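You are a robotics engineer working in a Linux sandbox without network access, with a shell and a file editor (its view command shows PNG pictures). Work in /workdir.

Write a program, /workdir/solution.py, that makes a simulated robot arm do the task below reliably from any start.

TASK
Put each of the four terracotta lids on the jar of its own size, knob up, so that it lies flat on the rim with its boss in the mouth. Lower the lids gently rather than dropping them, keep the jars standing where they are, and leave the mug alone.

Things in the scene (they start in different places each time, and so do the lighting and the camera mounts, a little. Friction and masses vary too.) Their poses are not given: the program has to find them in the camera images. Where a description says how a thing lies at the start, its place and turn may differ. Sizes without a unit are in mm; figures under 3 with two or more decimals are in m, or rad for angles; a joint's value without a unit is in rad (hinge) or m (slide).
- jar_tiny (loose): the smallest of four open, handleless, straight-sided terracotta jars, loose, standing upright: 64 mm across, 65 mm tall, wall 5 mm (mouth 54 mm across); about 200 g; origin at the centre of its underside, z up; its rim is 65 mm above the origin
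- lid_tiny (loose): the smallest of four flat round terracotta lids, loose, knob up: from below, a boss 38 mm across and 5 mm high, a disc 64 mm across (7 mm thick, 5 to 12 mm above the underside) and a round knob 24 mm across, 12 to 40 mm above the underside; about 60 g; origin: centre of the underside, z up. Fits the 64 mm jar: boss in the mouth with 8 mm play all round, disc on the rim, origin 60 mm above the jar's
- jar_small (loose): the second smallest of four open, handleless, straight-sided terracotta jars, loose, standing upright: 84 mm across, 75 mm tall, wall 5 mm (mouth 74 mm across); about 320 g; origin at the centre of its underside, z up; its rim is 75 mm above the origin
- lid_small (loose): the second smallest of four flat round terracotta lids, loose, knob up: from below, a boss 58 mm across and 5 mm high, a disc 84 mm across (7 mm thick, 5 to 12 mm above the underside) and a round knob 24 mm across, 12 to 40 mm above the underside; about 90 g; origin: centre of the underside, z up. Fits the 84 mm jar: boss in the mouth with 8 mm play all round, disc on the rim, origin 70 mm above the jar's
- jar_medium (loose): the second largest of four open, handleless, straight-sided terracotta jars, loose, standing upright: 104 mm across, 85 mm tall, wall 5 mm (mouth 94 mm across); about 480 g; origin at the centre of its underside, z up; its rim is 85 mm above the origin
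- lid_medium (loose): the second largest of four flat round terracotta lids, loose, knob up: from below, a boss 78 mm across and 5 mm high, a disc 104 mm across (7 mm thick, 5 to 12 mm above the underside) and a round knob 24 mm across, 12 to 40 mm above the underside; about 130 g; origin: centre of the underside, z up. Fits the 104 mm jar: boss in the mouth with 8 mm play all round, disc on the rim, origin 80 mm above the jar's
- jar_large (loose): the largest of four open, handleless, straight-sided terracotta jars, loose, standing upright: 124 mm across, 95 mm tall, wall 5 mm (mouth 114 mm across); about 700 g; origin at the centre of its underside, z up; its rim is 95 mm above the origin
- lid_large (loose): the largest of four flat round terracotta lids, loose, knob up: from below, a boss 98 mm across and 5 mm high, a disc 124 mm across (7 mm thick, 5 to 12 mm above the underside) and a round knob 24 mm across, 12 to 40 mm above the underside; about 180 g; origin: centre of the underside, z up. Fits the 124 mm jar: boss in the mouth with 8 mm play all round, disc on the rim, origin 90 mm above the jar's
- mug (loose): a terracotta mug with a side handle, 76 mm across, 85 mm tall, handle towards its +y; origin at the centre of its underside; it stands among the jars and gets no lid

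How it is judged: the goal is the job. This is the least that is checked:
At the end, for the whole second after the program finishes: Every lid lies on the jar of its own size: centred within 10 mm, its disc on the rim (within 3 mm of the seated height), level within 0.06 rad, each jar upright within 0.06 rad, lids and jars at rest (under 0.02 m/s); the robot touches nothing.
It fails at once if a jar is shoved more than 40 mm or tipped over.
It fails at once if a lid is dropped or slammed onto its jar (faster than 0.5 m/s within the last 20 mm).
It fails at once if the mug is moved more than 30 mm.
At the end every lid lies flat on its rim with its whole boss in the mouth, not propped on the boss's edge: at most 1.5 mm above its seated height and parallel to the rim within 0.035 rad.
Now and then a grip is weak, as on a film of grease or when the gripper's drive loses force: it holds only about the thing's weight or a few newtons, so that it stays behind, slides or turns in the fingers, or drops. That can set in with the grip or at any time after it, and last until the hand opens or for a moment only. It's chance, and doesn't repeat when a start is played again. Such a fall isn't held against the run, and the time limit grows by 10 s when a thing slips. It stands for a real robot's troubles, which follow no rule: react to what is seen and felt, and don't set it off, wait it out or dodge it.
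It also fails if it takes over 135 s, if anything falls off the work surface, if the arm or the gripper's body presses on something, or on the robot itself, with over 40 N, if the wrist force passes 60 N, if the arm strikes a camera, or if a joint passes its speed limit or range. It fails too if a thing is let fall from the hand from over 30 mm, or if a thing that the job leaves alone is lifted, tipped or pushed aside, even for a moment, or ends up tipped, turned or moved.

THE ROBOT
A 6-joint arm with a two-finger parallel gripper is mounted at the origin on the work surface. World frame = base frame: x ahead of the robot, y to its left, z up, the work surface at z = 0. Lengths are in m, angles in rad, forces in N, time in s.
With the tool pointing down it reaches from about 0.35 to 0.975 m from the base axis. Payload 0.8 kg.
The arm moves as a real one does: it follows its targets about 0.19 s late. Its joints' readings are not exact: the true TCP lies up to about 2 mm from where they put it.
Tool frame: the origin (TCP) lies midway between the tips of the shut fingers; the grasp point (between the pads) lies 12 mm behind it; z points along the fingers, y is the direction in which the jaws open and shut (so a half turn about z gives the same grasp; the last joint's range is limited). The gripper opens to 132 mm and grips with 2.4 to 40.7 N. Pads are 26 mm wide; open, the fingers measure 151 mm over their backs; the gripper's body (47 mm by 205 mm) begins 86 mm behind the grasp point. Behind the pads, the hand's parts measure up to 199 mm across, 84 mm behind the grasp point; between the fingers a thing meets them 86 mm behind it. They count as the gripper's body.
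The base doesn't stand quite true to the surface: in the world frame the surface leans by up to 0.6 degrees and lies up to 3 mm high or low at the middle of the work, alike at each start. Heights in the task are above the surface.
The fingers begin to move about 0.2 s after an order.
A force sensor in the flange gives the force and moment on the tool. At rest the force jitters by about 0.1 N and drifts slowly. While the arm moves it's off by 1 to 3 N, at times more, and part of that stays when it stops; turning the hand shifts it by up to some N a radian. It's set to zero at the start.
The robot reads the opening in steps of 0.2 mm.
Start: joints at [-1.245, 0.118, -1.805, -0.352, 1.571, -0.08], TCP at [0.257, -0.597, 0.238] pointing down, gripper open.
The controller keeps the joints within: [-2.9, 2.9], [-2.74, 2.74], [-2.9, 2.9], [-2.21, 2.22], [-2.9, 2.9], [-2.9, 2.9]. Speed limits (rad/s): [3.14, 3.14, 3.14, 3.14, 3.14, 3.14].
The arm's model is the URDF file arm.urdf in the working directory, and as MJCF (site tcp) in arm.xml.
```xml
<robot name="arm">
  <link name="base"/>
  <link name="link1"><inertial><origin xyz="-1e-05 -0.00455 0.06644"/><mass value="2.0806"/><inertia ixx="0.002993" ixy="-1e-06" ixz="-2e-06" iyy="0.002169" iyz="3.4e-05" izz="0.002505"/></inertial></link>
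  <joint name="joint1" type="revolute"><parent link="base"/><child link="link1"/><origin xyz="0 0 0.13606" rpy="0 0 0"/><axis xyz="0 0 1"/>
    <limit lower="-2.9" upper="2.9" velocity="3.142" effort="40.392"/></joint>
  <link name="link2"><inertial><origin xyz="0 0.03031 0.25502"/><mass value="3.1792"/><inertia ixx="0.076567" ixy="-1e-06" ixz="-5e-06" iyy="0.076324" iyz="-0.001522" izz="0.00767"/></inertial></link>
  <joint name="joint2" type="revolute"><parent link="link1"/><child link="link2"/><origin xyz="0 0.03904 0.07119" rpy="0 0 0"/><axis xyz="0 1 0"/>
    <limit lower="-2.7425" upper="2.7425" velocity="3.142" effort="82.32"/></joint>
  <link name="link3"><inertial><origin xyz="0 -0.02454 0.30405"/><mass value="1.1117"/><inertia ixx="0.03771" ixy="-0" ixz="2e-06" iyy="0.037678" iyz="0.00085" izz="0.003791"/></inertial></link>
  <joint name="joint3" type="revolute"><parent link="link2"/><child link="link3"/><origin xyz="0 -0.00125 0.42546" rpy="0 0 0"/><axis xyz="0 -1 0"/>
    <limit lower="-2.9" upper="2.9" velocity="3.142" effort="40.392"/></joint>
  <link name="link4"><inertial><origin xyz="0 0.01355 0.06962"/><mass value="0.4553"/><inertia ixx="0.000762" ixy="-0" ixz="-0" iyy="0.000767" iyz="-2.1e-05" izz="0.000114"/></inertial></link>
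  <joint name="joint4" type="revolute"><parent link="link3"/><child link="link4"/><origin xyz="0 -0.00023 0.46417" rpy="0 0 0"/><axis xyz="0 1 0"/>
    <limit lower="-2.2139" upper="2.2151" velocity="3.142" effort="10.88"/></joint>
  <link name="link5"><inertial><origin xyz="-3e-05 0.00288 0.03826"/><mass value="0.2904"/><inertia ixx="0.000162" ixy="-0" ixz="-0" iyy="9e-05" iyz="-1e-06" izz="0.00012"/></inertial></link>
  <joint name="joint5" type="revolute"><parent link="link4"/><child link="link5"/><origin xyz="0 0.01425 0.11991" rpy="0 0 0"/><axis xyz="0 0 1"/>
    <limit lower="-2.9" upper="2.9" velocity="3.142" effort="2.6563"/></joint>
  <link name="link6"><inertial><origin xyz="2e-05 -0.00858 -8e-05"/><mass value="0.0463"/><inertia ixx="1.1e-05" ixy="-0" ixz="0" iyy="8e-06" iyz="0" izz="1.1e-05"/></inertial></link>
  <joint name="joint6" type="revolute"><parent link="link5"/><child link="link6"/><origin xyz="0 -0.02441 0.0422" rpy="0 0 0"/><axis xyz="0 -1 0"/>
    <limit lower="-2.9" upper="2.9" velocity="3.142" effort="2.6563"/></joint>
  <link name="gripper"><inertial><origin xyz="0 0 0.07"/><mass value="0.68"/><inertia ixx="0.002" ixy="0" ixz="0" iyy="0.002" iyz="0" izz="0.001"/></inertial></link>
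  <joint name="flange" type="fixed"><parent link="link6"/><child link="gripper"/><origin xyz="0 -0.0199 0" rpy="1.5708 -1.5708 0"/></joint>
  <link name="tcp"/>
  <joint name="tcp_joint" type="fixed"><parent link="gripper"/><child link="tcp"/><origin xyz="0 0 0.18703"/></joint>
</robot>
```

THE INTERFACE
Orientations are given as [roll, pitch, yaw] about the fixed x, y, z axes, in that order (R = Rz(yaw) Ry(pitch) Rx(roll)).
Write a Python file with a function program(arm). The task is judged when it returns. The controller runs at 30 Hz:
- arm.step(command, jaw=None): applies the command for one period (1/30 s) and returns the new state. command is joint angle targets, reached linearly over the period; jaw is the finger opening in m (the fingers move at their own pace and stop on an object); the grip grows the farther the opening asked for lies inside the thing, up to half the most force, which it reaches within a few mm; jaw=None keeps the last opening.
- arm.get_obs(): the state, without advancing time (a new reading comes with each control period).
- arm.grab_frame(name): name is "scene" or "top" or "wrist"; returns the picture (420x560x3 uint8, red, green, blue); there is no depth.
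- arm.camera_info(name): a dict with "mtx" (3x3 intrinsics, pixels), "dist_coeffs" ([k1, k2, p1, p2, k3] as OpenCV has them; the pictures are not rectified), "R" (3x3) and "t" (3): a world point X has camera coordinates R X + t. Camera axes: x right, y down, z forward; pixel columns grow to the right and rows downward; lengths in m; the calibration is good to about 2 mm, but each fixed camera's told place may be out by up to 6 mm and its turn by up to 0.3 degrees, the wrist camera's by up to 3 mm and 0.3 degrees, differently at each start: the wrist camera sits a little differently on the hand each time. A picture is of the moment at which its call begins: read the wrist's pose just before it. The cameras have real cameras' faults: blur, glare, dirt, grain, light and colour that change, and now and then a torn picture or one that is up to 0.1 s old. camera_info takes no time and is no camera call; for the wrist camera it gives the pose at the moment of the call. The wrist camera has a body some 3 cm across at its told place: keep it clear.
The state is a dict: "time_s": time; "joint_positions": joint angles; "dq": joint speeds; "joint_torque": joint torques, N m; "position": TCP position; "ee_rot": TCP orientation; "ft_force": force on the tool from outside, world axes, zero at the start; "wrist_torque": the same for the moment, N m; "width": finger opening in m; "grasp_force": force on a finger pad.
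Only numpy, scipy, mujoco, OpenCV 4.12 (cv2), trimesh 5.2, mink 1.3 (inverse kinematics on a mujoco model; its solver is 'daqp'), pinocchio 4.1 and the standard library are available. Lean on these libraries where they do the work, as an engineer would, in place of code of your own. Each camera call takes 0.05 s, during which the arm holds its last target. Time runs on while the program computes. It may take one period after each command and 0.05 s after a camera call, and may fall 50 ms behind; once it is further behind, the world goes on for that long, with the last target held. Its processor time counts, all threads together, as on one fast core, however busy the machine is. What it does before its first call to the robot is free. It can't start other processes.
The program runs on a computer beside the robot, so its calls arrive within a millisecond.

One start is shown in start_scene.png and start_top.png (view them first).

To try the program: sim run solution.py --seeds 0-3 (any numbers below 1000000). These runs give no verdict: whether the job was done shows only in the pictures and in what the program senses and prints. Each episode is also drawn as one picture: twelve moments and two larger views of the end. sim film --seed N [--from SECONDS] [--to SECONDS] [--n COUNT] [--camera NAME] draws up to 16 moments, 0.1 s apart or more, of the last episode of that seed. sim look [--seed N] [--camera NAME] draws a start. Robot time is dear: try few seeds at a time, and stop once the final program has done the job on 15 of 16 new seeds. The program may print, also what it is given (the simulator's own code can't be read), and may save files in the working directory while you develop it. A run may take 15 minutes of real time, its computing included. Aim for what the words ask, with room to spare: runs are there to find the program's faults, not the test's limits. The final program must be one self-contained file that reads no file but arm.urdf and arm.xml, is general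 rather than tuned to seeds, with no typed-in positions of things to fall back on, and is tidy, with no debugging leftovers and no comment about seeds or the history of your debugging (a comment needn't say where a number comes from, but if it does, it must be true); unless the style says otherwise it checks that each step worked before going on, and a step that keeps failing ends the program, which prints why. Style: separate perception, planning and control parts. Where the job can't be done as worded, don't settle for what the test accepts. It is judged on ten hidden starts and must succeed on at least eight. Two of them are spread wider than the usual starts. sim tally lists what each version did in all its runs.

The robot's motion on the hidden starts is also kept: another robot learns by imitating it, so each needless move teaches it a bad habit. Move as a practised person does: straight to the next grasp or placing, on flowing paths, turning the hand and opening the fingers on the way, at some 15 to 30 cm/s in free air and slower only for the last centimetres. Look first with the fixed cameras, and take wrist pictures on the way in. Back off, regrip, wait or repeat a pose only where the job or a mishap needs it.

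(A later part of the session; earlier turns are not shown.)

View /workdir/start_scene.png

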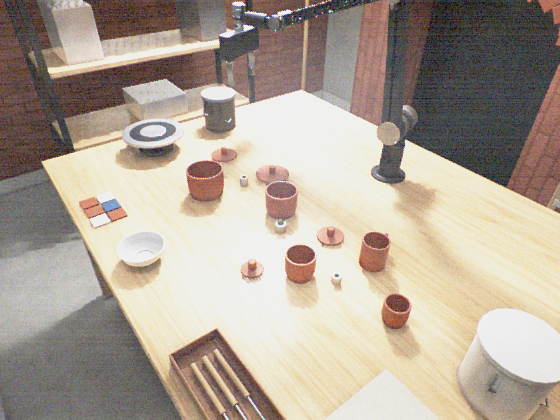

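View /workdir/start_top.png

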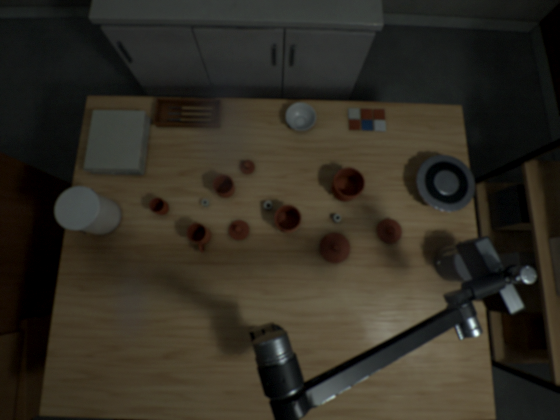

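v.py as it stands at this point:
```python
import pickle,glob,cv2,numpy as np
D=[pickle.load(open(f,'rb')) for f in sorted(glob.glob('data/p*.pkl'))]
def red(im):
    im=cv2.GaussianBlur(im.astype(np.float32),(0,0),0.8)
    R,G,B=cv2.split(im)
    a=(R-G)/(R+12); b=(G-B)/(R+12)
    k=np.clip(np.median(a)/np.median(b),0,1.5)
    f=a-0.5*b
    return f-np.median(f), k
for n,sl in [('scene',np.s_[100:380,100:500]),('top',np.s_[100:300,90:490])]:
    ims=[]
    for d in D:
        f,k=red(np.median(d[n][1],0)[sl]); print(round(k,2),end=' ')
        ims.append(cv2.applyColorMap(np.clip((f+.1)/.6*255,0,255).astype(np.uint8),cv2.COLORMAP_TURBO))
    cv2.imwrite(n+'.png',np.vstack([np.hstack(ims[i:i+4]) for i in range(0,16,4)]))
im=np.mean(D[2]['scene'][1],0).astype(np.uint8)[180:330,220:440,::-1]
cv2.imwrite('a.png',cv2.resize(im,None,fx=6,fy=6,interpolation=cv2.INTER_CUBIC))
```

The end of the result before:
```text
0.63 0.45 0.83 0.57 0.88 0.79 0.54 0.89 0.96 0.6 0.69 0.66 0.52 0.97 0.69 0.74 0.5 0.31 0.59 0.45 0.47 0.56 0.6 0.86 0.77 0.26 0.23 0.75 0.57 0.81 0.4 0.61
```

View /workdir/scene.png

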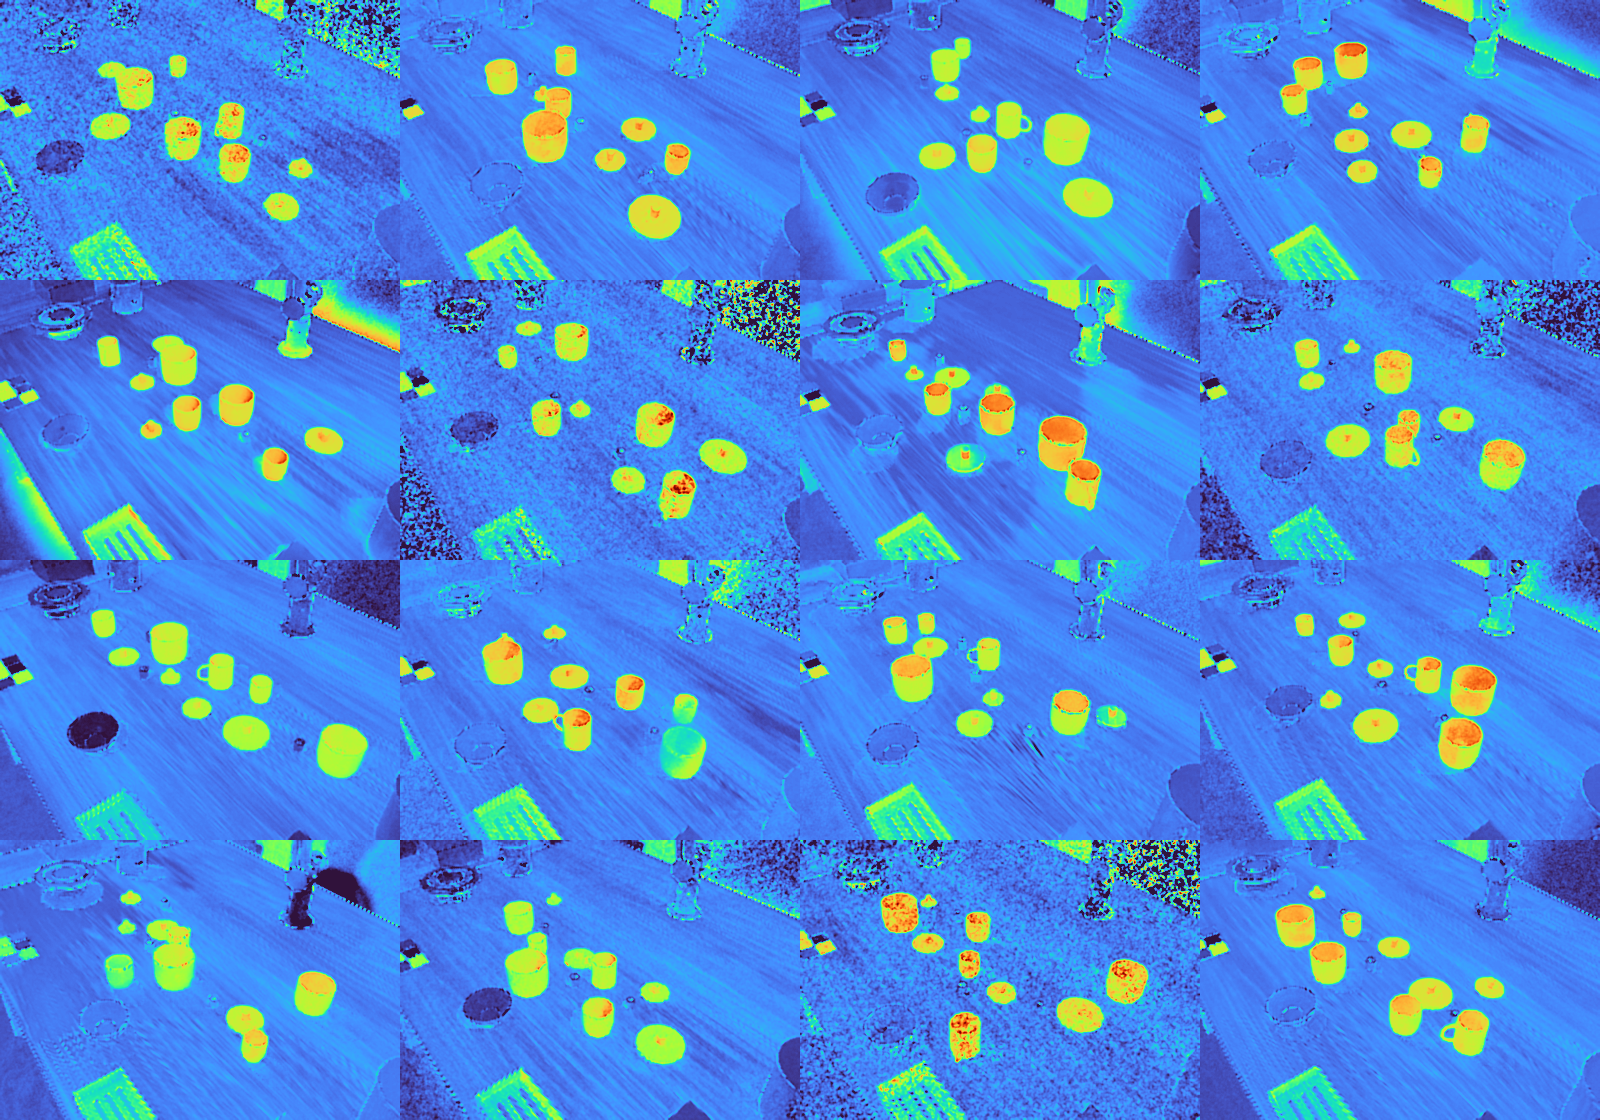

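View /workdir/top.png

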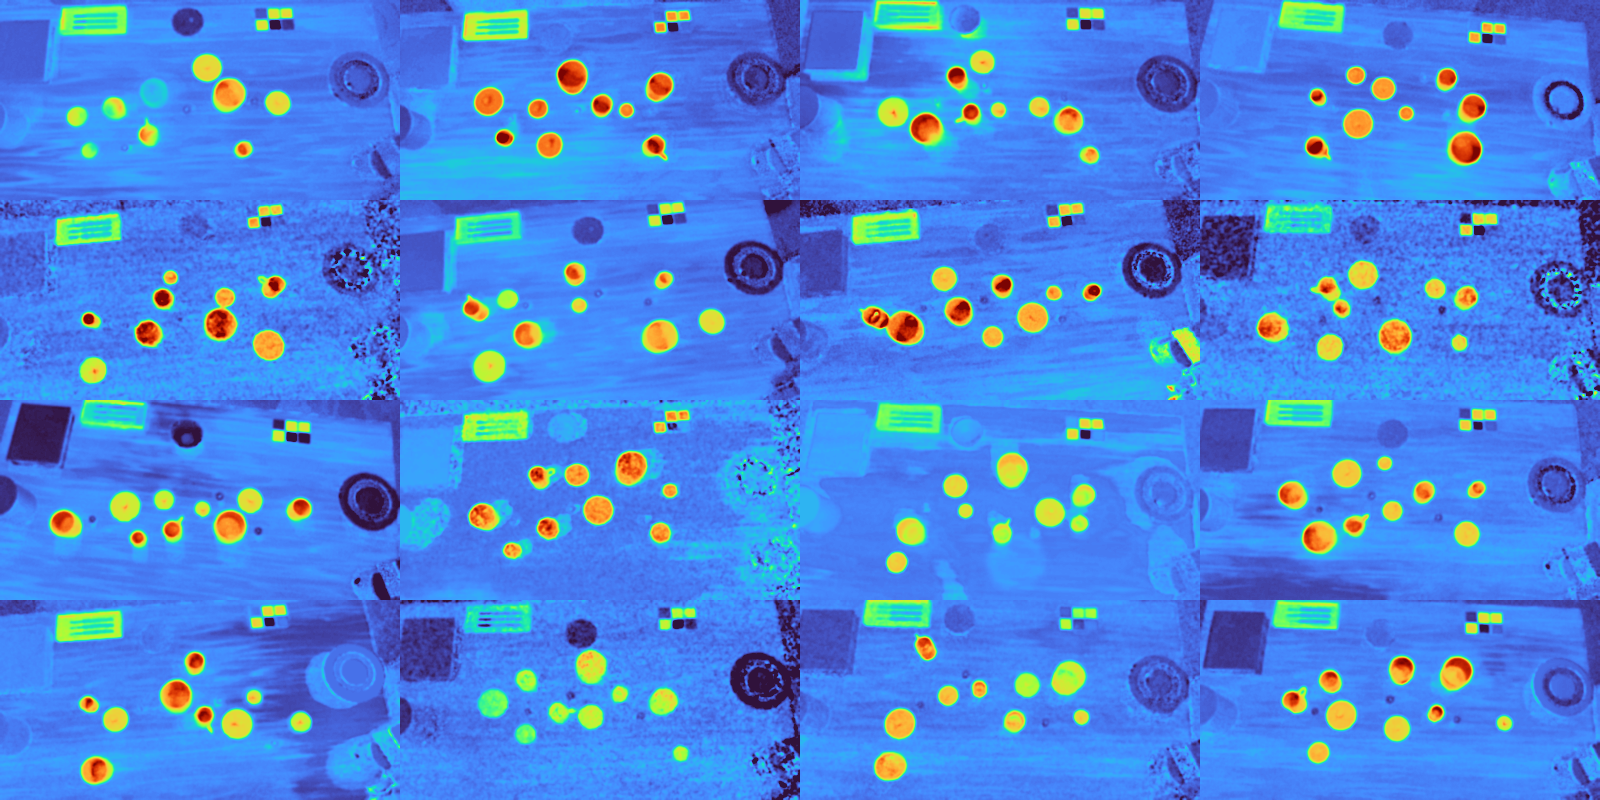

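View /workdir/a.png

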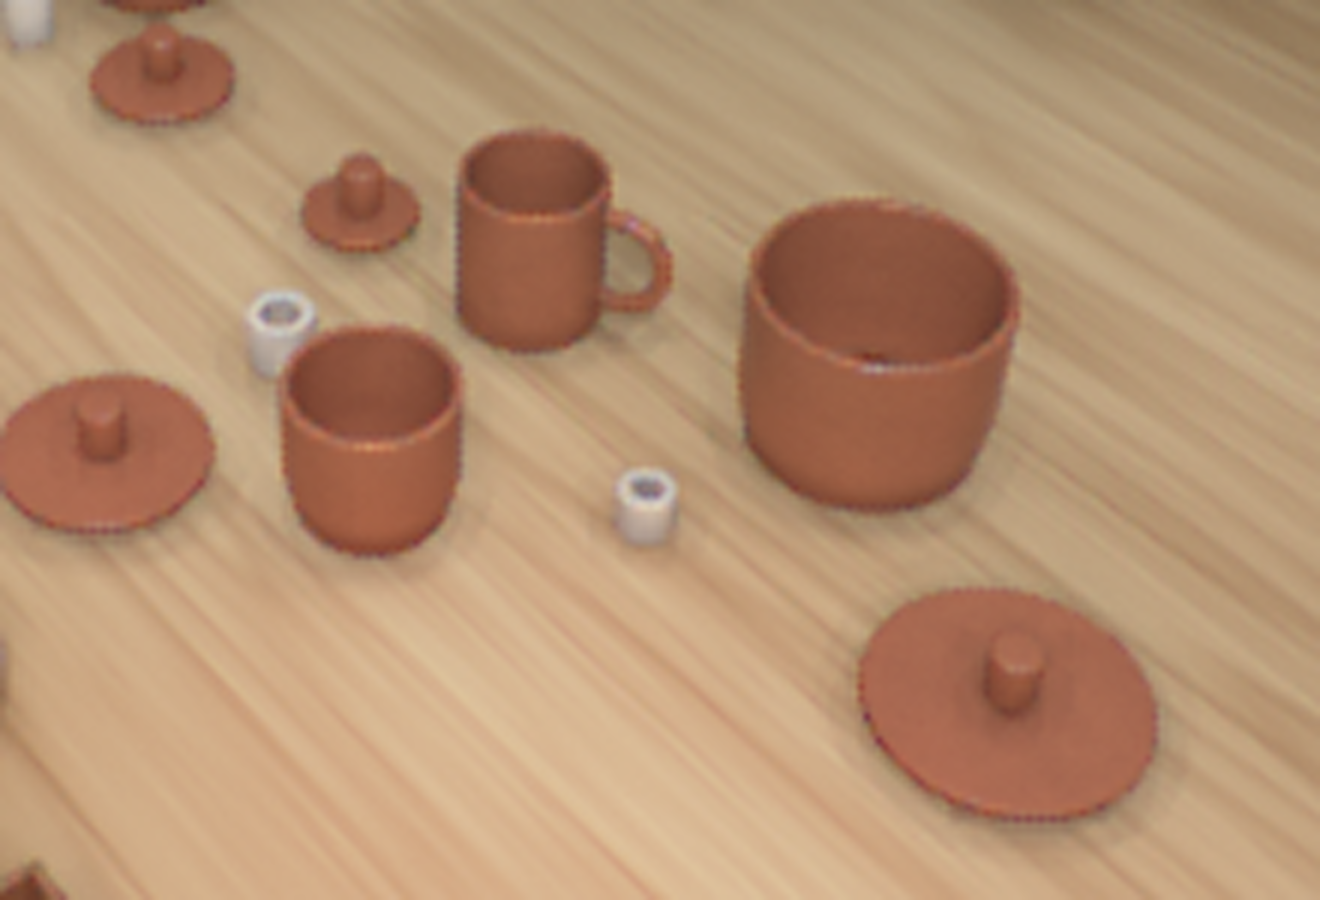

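```bash
cd /workdir; mkdir -p src; cat > src/a_head.py <<'E'
"""Put four terracotta lids on the jars of their size.

Perception  finds the pottery by its colour and known outlines, and merges what the
            three cameras see into one map, solving for the cameras' own errors too.
Planning    picks the order of the lids, the turn of the hand and clear, curved paths.
Control     follows those paths, watching through the wrist camera and the force sensor.
Task        strings the steps together, checks each one and recovers from slips.
"""
import itertools
from dataclasses import dataclass, field

import cv2
import mink
import mujoco
import numpy as np
from scipy.interpolate import BSpline
from scipy.ndimage import gaussian_filter1d
from scipy.optimize import linear_sum_assignment
from scipy.spatial.transform import Rotation

cv2.setNumThreads(1)
UP = np.array([0.0, 0.0, 1.0])


class Failure(Exception):
    """The job cannot go on; the message says why."""


# ======================================================================================
# The things and the hand
# ======================================================================================

BOSS_HEIGHT, DISC_TOP, KNOB_TOP, KNOB_RADIUS = 0.005, 0.012, 0.040, 0.012
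WALL, PLAY = 0.005, 0.008
SIZES = {"tiny": (0.032, 0.065), "small": (0.042, 0.075),
         "medium": (0.052, 0.085), "large": (0.062, 0.095)}      # radius, jar height


def rings(*profile):
    """Points on a solid of revolution, given as (radius, height) pairs."""
    a = np.linspace(0, 2 * np.pi, 40, endpoint=False)
    return np.vstack([np.c_[r * np.cos(a), r * np.sin(a), np.full_like(a, z)] for r, z in profile])


@dataclass(eq=False)
class Shape:
    name: str
    radius: float
    height: float
    parts: list         # convex point sets; the first one's outline is the one measured

    @property
    def middle(self):
        return self.parts[0].mean(axis=0)


def jar_shape(size, r, h):
    body = rings((FOOT[0] * r, 0.0), (FOOT[1] * r, FOOT[2] * h), (r, FOOT[3] * h), (r, h - 0.002), (r - 0.002, h))
    return Shape("jar_" + size, r, h, [body])


def lid_shape(size, r):
    disc = rings((r - 0.002, BOSS_HEIGHT), (r, 0.007), (r, 0.010), (r - 0.002, DISC_TOP))
    knob = rings((KNOB_RADIUS, DISC_TOP), (KNOB_RADIUS, KNOB_TOP))
    return Shape("lid_" + size, r, KNOB_TOP, [disc, knob])

FOOT = [0.8, 0.93, 0.12, 0.4]
SHAPES = ([jar_shape(size, r, h) for size, (r, h) in SIZES.items()]
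          + [lid_shape(size, r) for size, (r, _) in SIZES.items()]
          + [Shape("mug", 0.038, 0.085, [rings((0.036, 0.0), (0.038, 0.004), (0.038, 0.083), (0.036, 0.085))])])


def hand_parts(width):
    """The two fingers and the gripper's body as convex point sets in the tool frame."""
    def slab(x, y0, y1, z):
        return [(sx * x, y, z) for sx in (-1, 1) for y in (y0, y1)]
    w = width / 2
    finger = np.array(slab(0.013, w, w + 0.010, 0.0) + slab(0.018, w, w + 0.034, -0.096))
    body = np.array(slab(0.026, -0.103, 0.103, -0.096) + slab(0.026, -0.103, 0.103, -0.12))
    return [finger, finger * [1, -1, 1], body]


E
cat > src/b_perc.py <<'E'
# ======================================================================================
# Perception
# ======================================================================================

WORK_REACH = (0.28, 0.94)      # distances from the base axis at which things are sought


def redness(picture):
    """About 0 on wood, shadow and grey things, and 0.3 to 0.5 on terracotta."""
    r, g, b = cv2.split(cv2.GaussianBlur(picture.astype(np.float32), (0, 0), 0.8))
    return (r - 1.5 * g + 0.5 * b) / (r + 12)


class View:
    """A rectified picture with the camera's told pose."""

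    def __init__(self, camera, picture, info, velocity=np.zeros(3)):
        self.camera, self.velocity = camera, velocity
        self.K, self.R, self.t = (np.array(info[k], float) for k in ("mtx", "R", "t"))
        self.centre = -self.R.T @ self.t
        self.picture = cv2.undistort(picture, self.K, np.asarray(info["dist_coeffs"], float))
        self.red = redness(self.picture)
        self.hand = []          # convex point sets of the robot's parts in the picture

    def project(self, points):
        c = points @ self.R.T + self.t
        return c[..., :2] / np.maximum(c[..., 2:], 0.02) * self.K.diagonal()[:2] + self.K[:2, 2]

    def on_plane(self, pixel, z):
        """The point at height z that is seen at the pixel."""
        ray = self.R.T @ np.linalg.solve(self.K, [*pixel, 1.0])
        return self.centre + ray * (z - self.centre[2]) / ray[2]

    def sees(self, point, border=0):
        u, v = self.project(point)
        return -border <= u < self.red.shape[1] + border and -border <= v < self.red.shape[0] + border

    def draw(self, parts, mask=None, corner=(0, 0)):
        """Fills the silhouettes of convex point sets into a mask."""
        mask = np.zeros(self.red.shape, np.uint8) if mask is None else mask
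        for points in parts:
            hull = cv2.convexHull(np.round((self.project(points) - corner) * 16).astype(np.int32))
            cv2.fillConvexPoly(mask, hull, 1, shift=4)
        return mask

    def outline(self, points, count=90):
        """Evenly spaced points of a convex set's outline: in space, in pixels, and the normals."""
        pixels = self.project(points)
        hull = cv2.convexHull(pixels.astype(np.float32), returnPoints=False)[:, 0]
        hull = np.r_[hull, hull[0]]
        length = np.r_[0, np.cumsum(np.linalg.norm(np.diff(pixels[hull], axis=0), axis=1))]
        at = np.linspace(0, length[-1], count, endpoint=False)
        rim = np.stack([np.interp(at, length, c) for c in points[hull].T], axis=1)
        pixels = self.project(rim)
        along = np.roll(pixels, -1, axis=0) - np.roll(pixels, 1, axis=0)
        normals = np.c_[along[:, 1], -along[:, 0]] / np.linalg.norm(along, axis=1, keepdims=True)
        return rim, pixels, normals


def placed(shape, origin):
    return [part + origin for part in shape.parts]


def sample(image, pixels, outside):
    pixels = pixels.astype(np.float32)
    return cv2.remap(image, pixels[..., 0], pixels[..., 1], cv2.INTER_LINEAR,
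                     borderMode=cv2.BORDER_CONSTANT, borderValue=outside)


@dataclass
class Sighting:
    """Where one picture puts a thing's origin, going by the camera's told pose."""
    view: View
    position: np.ndarray
    covariance: np.ndarray
    seen: float         # share of the whole outline that was found
    agreement: float    # share of the unhidden outline that was found


def edge_strength(view, pixels, normals, reach, hidden):
    """The fall in redness along each normal, from -reach to reach pixels; nil where hidden."""
    steps = np.arange(-reach - 2, reach + 3)
    line = pixels[:, None] + steps[:, None] * normals[:, None]
    red = sample(view.red, line, 0)
    fall = (red[:, :-4] + red[:, 1:-3] - red[:, 3:-1] - red[:, 4:]) / 2
    covered = sample(hidden, line, 1) > 0
    clear = ~(covered[:, :-4] | covered[:, 2:-2] | covered[:, 4:])
    return np.clip(fall, 0, None) * clear, clear


def measure(view, shape, guess, hidden, doubt):
    """Fits a shape's outline to the picture's edges within `doubt` metres of the guess."""
    position = np.array(guess, float)
    depth = (view.R @ (position + shape.middle) + view.t)[2]
    scale = view.K[0, 0] / depth
    hidden = hidden.copy()
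    hidden[:8], hidden[-8:], hidden[:, :8], hidden[:, -8:] = 1, 1, 1, 1

    # The shift of the whole outline that meets the most edges.
    reach = int(doubt * scale) + 2
    _, pixels, normals = view.outline(shape.parts[0] + position)
    fall, _ = edge_strength(view, pixels, normals, reach + 2, hidden)
    fall = cv2.dilate(np.minimum(fall, 0.25), np.ones((1, 3), np.uint8)) + 0.3 * fall
    grid = np.arange(-reach, reach + 1, 1 + reach // 12)
    shifts = np.array([s for s in itertools.product(grid, grid) if np.hypot(*s) <= reach])
    votes = fall[np.arange(len(fall)), np.round(shifts @ normals.T).astype(int) + reach + 2].sum(axis=1)
    middle = position + shape.middle
    position += view.on_plane(view.project(middle) + shifts[votes.argmax()], middle[2]) - middle

    # Robust least squares for the position and for the outline's swelling by blur.
    prior = np.diag(1 / np.array([0.05, 0.05, 0.05, 0.5]) ** 2)
    for reach in (6, 4, 3):
        rim, pixels, normals = view.outline(shape.parts[0] + position)
        fall, clear = edge_strength(view, pixels, normals, reach, hidden)
        peak, rows = fall[:, 1:-1].argmax(axis=1) + 1, np.arange(len(fall))
        before, top, after = (fall[rows, peak + k] for k in (-1, 0, 1))
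        found = (top > 0.06) & (top >= before) & (top >= after) & clear[rows, peak - 1] & clear[rows, peak + 1]
        if found.sum() < 12:
            return None
        offset = peak - reach + 0.5 * (after - before) / np.maximum(2 * top - before - after, 1e-6)
        slope = [((view.project(rim + 1e-4 * axis) - pixels) * normals).sum(axis=1) / 1e-4 for axis in np.eye(3)]
        J, offset = np.c_[np.transpose(slope), np.ones(len(rim))][found], offset[found]
        step, weight = np.zeros(4), np.ones(len(J))
        for tolerance in (3.0, 1.5, 1.0, 0.8):
            weight = 1 / (1 + ((offset - J @ step) / tolerance) ** 2) ** 2
            information = (J.T * weight) @ J / 1.5 ** 2 + prior
            step = np.linalg.solve(information, (J.T * weight) @ offset / 1.5 ** 2)
        position += step[:3]
    fitting = np.sum(np.abs(offset - J @ step) < 1.2)
    return Sighting(view, position, np.linalg.inv(information)[:3, :3],
                    fitting / len(rim), fitting / max(clear[:, reach].sum(), fitting, 1))


def terracotta(view):
    """Evidence for each pixel, from -1 (background) to 1 (terracotta), by local contrast."""
    red = view.red - np.median(view.red[view.picture[..., 0] >= np.median(view.picture[..., 0])])
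    peak = cv2.dilate(cv2.blur(red, (5, 5)), np.ones((11, 11), np.uint8))
    level = np.clip(0.55 * peak, 0.075, 0.2)
    return np.clip(2 * (red / level - 1), -1, 1)


def blobs(view, mask):
    """Centre pixels of the round patches in a mask that are wide enough to be pottery."""
    mask = cv2.morphologyEx(mask.astype(np.uint8), cv2.MORPH_CLOSE, np.ones((3, 3), np.uint8))
    depth = cv2.GaussianBlur(cv2.distanceTransform(mask, cv2.DIST_L2, 5), (0, 0), 1.0)
    rows, columns = np.nonzero((depth >= cv2.dilate(depth, np.ones((5, 5), np.uint8))) & (depth > 2.5))
    centres = []
    for i in np.argsort(-depth[rows, columns]):
        pixel, radius = np.array([columns[i], rows[i]], float), depth[rows[i], columns[i]]
        point = view.on_plane(pixel, 0.02)
        if (WORK_REACH[0] < np.hypot(*point[:2]) < WORK_REACH[1] and point[0] > 0
                and all(np.linalg.norm(pixel - p) > 1.3 * r for p, r in centres)):
            centres.append((pixel, radius))
    return [p for p, _ in centres]


def match(view, evidence, shape, origin, doubt):
    """How much evidence a silhouette covers at best near `origin`, and where it does so."""
    parts = placed(shape, origin)
    pixels = view.project(np.vstack(parts))
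    corner = np.floor(pixels.min(axis=0)) - 3
    size = (np.ceil(pixels.max(axis=0)) + 4 - corner).astype(int)
    inside = view.draw(parts, np.zeros(size[::-1], np.uint8), corner)
    reach = int(doubt * view.K[0, 0] / np.linalg.norm(origin - view.centre)) + 1
    patch = cv2.getRectSubPix(evidence, tuple(map(int, size + 2 * reach)), tuple(corner + (size - 1) / 2))
    scores = cv2.matchTemplate(patch, inside.astype(np.float32), cv2.TM_CCORR)
    _, score, _, best = cv2.minMaxLoc(scores)
    middle = origin + shape.middle
    return score, origin + view.on_plane(view.project(middle) + best - reach, middle[2]) - middle


def identify(top, scene):
    """Finds the nine things in the fixed views: {shape: its origin as told by each view}.

    Every patch of terracotta is tried as every shape. The assignment that explains the
    most terracotta wins; it is repeated with what the neighbours explain left out.
    """
    views = (top, scene)
    evidence = [terracotta(view) for view in views]

    def fits(spot, neighbours):
        free = [e * (1 - view.draw([p for s, at in neighbours for p in placed(s, at[i])]))
                for i, (view, e) in enumerate(zip(views, evidence))]
        source, pixel = spot
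        for shape in SHAPES:
            origin = source.on_plane(pixel, shape.middle[2]) - shape.middle
            scores, at = zip(*(match(view, e, shape, origin, 0.008 if view is source else 0.022)
                               for view, e in zip(views, free)))
            yield 2 * scores[0] + scores[1], at

    def assign(spots, chosen):
        table = [list(fits(spot, [c for j, c in chosen.items() if j != i])) for i, spot in enumerate(spots)]
        gains = np.array([[gain for gain, _ in row] for row in table]).reshape(-1, len(SHAPES))
        identify.gains = gains
        return {i: (SHAPES[k], table[i][k][1]) for i, k in zip(*linear_sum_assignment(gains, maximize=True))}

    spots = [(top, pixel) for pixel in blobs(top, evidence[0] > 0)]
    chosen = assign(spots, {})
    explained = scene.draw([p for shape, at in chosen.values() for p in placed(shape, at[1])])
    spots += [(scene, pixel) for pixel in blobs(scene, (evidence[1] > 0) & (explained == 0))]
    for _ in range(4):
        previous, chosen = chosen, assign(spots, chosen)
        if [(i, c[0]) for i, c in chosen.items()] == [(i, c[0]) for i, c in previous.items()]:
            break
    identify.chosen = chosen
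    return dict(chosen.values())


E
cat > t1.py <<'E'
import pickle,glob,time,sys
exec(open('src/a_head.py').read()+open('src/b_perc.py').read())
D=[pickle.load(open(f,'rb')) for f in sorted(glob.glob('data/p*.pkl'))]
out={'top':[],'scene':[]}
for d in D:
    t=time.process_time()
    V=[View(n,np.median(d[n][1],0).astype(np.uint8),d[n][0]) for n in ('top','scene')]
    f=identify(*V); t=time.process_time()-t
    g=identify.gains; r,c=linear_sum_assignment(g,maximize=True); best=g[r,c].sum(); m=[]
    for i,k in zip(r,c):
        h=g.copy(); h[i,k]=-1e5; m.append((round(best-h[linear_sum_assignment(h,maximize=True)].sum()),SHAPES[k].name))
    print('%.2f'%t,g.shape,sorted(m)[:4], 'maxr %.2f'%max(np.hypot(*a[0][:2]) for a in f.values()),'y',np.round([min(a[0][1] for a in f.values()),max(a[0][1] for a in f.values())],2))
    for i,v in enumerate(V):
        im=v.picture[...,::-1].copy(); S=[]
        for s,at in f.items():
            hid=cv2.dilate(v.draw([p for s2,a2 in f.items() if s2 is not s for p in placed(s2,a2[i])]+placed(s,at[i])[1:]),np.ones((3,3),np.uint8))
            m=measure(v,s,at[i],hid,0.008)
            S.append('%.2f/%.2f/%.0f'%(m.seen,m.agreement,m.position[2]*1e3) if m else None)
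            px=v.outline(s.parts[0]+(m.position if m else at[i]))[1]
            cv2.polylines(im,[np.round(px*16).astype(np.int32)],True,(0,255,0),1,cv2.LINE_AA,4)
            cv2.putText(im,s.name[0]+s.name[4:5],tuple(px.max(0).astype(int)),0,.4,(255,0,0),1)
        print('    ',S)
        out[v.camera].append(im[100:380,100:500] if i else im[100:300,90:490])
for n,ims in out.items(): cv2.imwrite(n+'.png',np.vstack([np.hstack(ims[i:i+4]) for i in range(0,16,4)]))
E
OMP_NUM_THREADS=1 python3 t1.py
```

View /workdir/scene.png

```text
0.51 (14, 9) [(80, 'jar_large'), (80, 'jar_medium'), (105, 'jar_small'), (105, 'mug')] maxr 0.97 y [-0.38  0.43]
     ['0.89/0.89/-33', '0.91/0.93/-26', '1.00/1.00/-34', '1.00/1.00/-47', '0.79/0.88/-23', '0.83/0.83/-56', '1.00/1.00/-87', '0.50/0.69/-20', '0.31/0.31/-18']
     ['0.82/0.96/-2', '0.88/0.98/2', '0.54/0.96/-6', '0.84/0.84/5', '0.80/0.94/11', '0.86/0.86/-1', '1.00/1.00/-19', '0.69/0.89/1', '0.28/0.28/-28']
0.36 (16, 9) [(21, 'jar_small'), (21, 'mug'), (37, 'lid_medium'), (37, 'lid_small')] maxr 0.95 y [-0.29  0.41]
     ['1.00/1.00/-38', '1.00/1.00/-18', '1.00/1.00/-39', '1.00/1.00/-23', '1.00/1.00/-62', '0.83/0.83/-25', '0.82/1.00/174', '1.00/1.00/-114', '0.37/0.46/8']
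     ['0.80/0.97/-3', '1.00/1.00/-4', '1.00/1.00/-8', '0.87/1.00/-10', '0.59/0.84/-17', '1.00/1.00/-16', '0.83/1.00/158', '1.00/1.00/-21', '0.28/0.28/34']
0.32 (22, 9) [(38, 'jar_tiny'), (38, 'lid_tiny'), (65, 'jar_small'), (65, 'mug')] maxr 0.95 y [-0.4  0.4]
     ['0.93/0.93/-91', '0.99/0.99/12', '1.00/1.00/-51', '1.00/1.00/-6', '1.00/1.00/-80', '0.94/0.94/78', '0.83/0.83/-101', '0.68/0.97/9', '0.34/0.42/7']
     ['1.00/1.00/8', '1.00/1.00/5', '0.66/0.94/-9', '0.87/1.00/-0', '1.00/1.00/4', '0.30/0.49/23', '0.98/0.98/6', '0.29/0.68/13', '0.22/0.22/54']
0.53 (15, 9) [(1, 'jar_large'), (1, 'jar_medium'), (99, 'jar_tiny'), (99, 'mug')] maxr 0.97 y [-0.34  0.37]
     ['0.92/0.92/125', '1.00/1.00/-30', '0.88/0.88/125', '1.00/1.00/-52', '0.80/0.80/-60', '1.00/1.00/137', '0.76/0.93/-56', '0.37/0.54/-14', '0.24/0.24/-39']
     ['0.99/0.99/98', '0.89/0.99/0', '0.89/0.99/105', '0.86/0.99/-9', '0.98/0.98/2', '0.90/0.98/124', '0.83/1.00/-6', '0.56/0.72/-39', '0.18/0.18/-28']
0.23 (14, 9) [(20, 'jar_small'), (20, 'mug'), (81, 'lid_tiny'), (113, 'jar_tiny')] maxr 0.70 y [-0.37  0.38]
     ['0.78/0.86/-47', '1.00/1.00/-11', '1.00/1.00/3', '1.00/1.00/-90', '0.83/0.83/-132', '0.93/0.93/-45', '0.68/0.82/-27', '0.82/0.82/-86', None]
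     ['0.77/1.00/-11', '0.47/0.98/-15', '0.87/1.00/-6', '1.00/1.00/-0', '1.00/1.00/-4', '1.00/1.00/-5', '0.79/0.99/-10', '1.00/1.00/-9', '0.72/0.96/-16']
0.23 (14, 9) [(10, 'lid_tiny'), (149, 'jar_small'), (149, 'mug'), (183, 'jar_tiny')] maxr 0.94 y [-0.51  0.43]
     ['0.90/0.90/-11', '1.00/1.00/4', '1.00/1.00/-61', '1.00/1.00/-18', '1.00/1.00/-52', '0.88/0.92/-0', '0.96/0.96/-56', '1.00/1.00/-51', '0.24/0.42/3']
     ['0.98/0.98/6', '0.94/0.94/11', '0.99/0.99/5', '0.84/1.00/-5', '0.97/0.97/1', '0.84/1.00/13', '0.89/0.89/4', '0.99/0.99/-14', '0.26/0.32/34']
0.91 (27, 9) [(16, 'jar_tiny'), (16, 'lid_tiny'), (48, 'jar_small'), (87, 'mug')] maxr 0.97 y [-0.46  0.42]
     ['0.78/0.88/-15', '1.00/1.00/-6', '0.99/0.99/-30', '1.00/1.00/-1', '0.96/0.96/-52', '0.80/0.96/-18', '1.00/1.00/-15', '0.66/0.94/-13', '0.17/0.17/-4']
     ['0.84/0.99/2', '0.63/1.00/3', '0.71/0.98/-20', '0.73/0.81/30', '0.79/1.00/-14', '0.72/0.89/1', '0.48/0.88/6', '0.62/0.77/-21', '0.18/0.18/-26']
0.31 (14, 9) [(5, 'lid_tiny'), (72, 'jar_small'), (72, 'mug'), (88, 'jar_tiny')] maxr 0.95 y [-0.33  0.42]
     ['1.00/1.00/-32', '1.00/1.00/-4', '1.00/1.00/-34', '1.00/1.00/-0', '1.00/1.00/-28', '0.88/0.88/-1', '0.78/0.91/-6', '0.84/0.99/-51', '0.28/0.45/5']
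     ['0.98/0.98/4', '1.00/1.00/6', '0.97/0.97/-1', '0.87/0.99/4', '0.92/0.95/-10', '0.82/1.00/5', '0.68/0.91/1', '0.57/0.96/-21', '0.21/0.26/19']
0.18 (11, 9) [(94, 'jar_small'), (94, 'mug'), (316, 'jar_tiny'), (316, 'lid_tiny')] maxr 0.71 y [-0.43  0.48]
     ['0.98/0.98/-56', '1.00/1.00/-2', '1.00/1.00/-47', '0.91/0.93/-15', '1.00/1.00/-66', '0.79/0.80/-19', '0.96/0.96/-77', '0.90/0.90/-110', '0.50/0.70/-33']
     ['0.94/0.98/4', '1.00/1.00/1', '0.99/0.99/8', '0.84/0.99/-8', '1.00/1.00/-8', '0.83/0.99/-2', '0.96/0.96/4', '1.00/1.00/-9', '0.72/0.97/-1']
0.38 (18, 9) [(24, 'jar_tiny'), (24, 'mug'), (39, 'lid_small'), (39, 'lid_tiny')] maxr 0.96 y [-0.3   0.41]
     ['0.98/0.98/-22', '1.00/1.00/-11', '0.94/0.94/143', '1.00/1.00/-24', '0.94/0.94/-38', '0.97/0.97/-29', '0.97/0.97/150', '0.61/0.87/-3', '0.44/0.44/-27']
     ['0.88/0.88/-5', '0.88/1.00/-6', '0.82/0.82/142', '0.79/0.90/-12', '0.72/0.72/-48', '0.71/0.89/-6', '0.64/0.64/104', '0.52/0.68/-25', '0.19/0.19/6']
0.18 (12, 9) [(59, 'jar_tiny'), (59, 'lid_tiny'), (67, 'lid_small'), (82, 'jar_small')] maxr 0.96 y [-0.37  0.36]
     ['1.00/1.00/-14', '1.00/1.00/156', '1.00/1.00/-35', '1.00/1.00/167', '1.00/1.00/-38', '0.88/1.00/197', '0.44/0.44/135', '1.00/1.00/-69', '1.00/1.00/-74']
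     ['0.90/0.99/-1', '0.60/0.93/99', '0.94/0.94/-6', '0.88/1.00/141', '1.00/1.00/-12', '0.41/0.53/58', '0.36/0.36/24', '0.99/0.99/-11', '0.94/0.94/-25']
0.21 (13, 9) [(4, 'jar_tiny'), (4, 'lid_medium'), (4, 'lid_small'), (4, 'lid_tiny')] maxr 0.94 y [-0.39  0.36]
     ['1.00/1.00/-53', '1.00/1.00/-19', '1.00/1.00/-59', '1.00/1.00/-28', '1.00/1.00/-51', '0.82/0.82/-48', '1.00/1.00/-33', '0.47/0.67/-27', '0.16/0.16/6']
     ['0.94/0.94/4', '1.00/1.00/-0', '0.96/0.96/3', '0.82/0.97/-13', '1.00/1.00/-7', '0.99/0.99/-0', '0.82/0.99/-4', '0.57/0.71/-15', '0.22/0.22/-52']
0.40 (11, 9) [(36, 'jar_small'), (36, 'mug'), (58, 'jar_tiny'), (58, 'lid_tiny')] maxr 0.96 y [-0.47  0.39]
     ['1.00/1.00/-54', '1.00/1.00/-12', '0.94/0.94/154', '1.00/1.00/-27', '0.97/0.97/-87', '0.81/0.83/-15', '0.96/0.96/-60', '0.53/0.77/-43', '0.46/0.46/-47']
     ['0.81/0.96/-5', '0.51/0.90/-0', '0.54/0.54/91', '0.69/0.75/-5', '0.80/0.80/-42', '0.74/0.96/-12', '0.22/0.83/-5', '0.60/0.77/-21', '0.18/0.18/-15']
0.23 (16, 9) [(33, 'jar_small'), (33, 'mug'), (89, 'jar_tiny'), (89, 'lid_tiny')] maxr 0.70 y [-0.37  0.39]
     ['0.97/0.97/-33', '1.00/1.00/-9', '1.00/1.00/-50', '1.00/1.00/-24', '0.94/0.94/-67', '0.99/0.99/-14', '0.93/0.93/-81', '1.00/1.00/-67', '0.57/0.82/-33']
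     ['0.81/0.96/3', '1.00/1.00/3', '0.92/0.98/-6', '0.60/0.96/2', '1.00/1.00/-2', '0.82/1.00/-2', '0.82/1.00/2', '0.52/0.94/-15', '0.31/0.52/-8']
0.20 (13, 9) [(31, 'lid_small'), (31, 'lid_tiny'), (47, 'jar_small'), (47, 'mug')] maxr 0.95 y [-0.33  0.35]
     ['1.00/1.00/-29', '1.00/1.00/-10', '1.00/1.00/-21', '1.00/1.00/-4', '1.00/1.00/-64', '0.96/0.96/-19', '1.00/1.00/-74', '1.00/1.00/-87', '0.41/0.61/14']
     ['1.00/1.00/-8', '0.98/0.98/2', '0.99/0.99/-2', '0.86/1.00/-11', '1.00/1.00/-15', '0.83/0.99/-3', '0.92/0.92/3', '0.94/0.94/-16', '0.32/0.39/72']
0.21 (13, 9) [(55, 'jar_small'), (55, 'mug'), (143, 'lid_tiny'), (204, 'jar_tiny')] maxr 0.94 y [-0.26  0.39]
     ['1.00/1.00/-44', '1.00/1.00/-2', '1.00/1.00/-1', '1.00/1.00/-64', '0.94/0.94/-38', '1.00/1.00/-3', '1.00/1.00/-59', '1.00/1.00/-84', '0.40/0.58/4']
     ['0.97/0.97/-5', '0.70/0.90/-2', '0.86/1.00/-4', '0.99/0.99/-2', '0.94/0.94/1', '0.82/1.00/-3', '0.79/1.00/-9', '1.00/1.00/-21', '0.20/0.24/-9']
```

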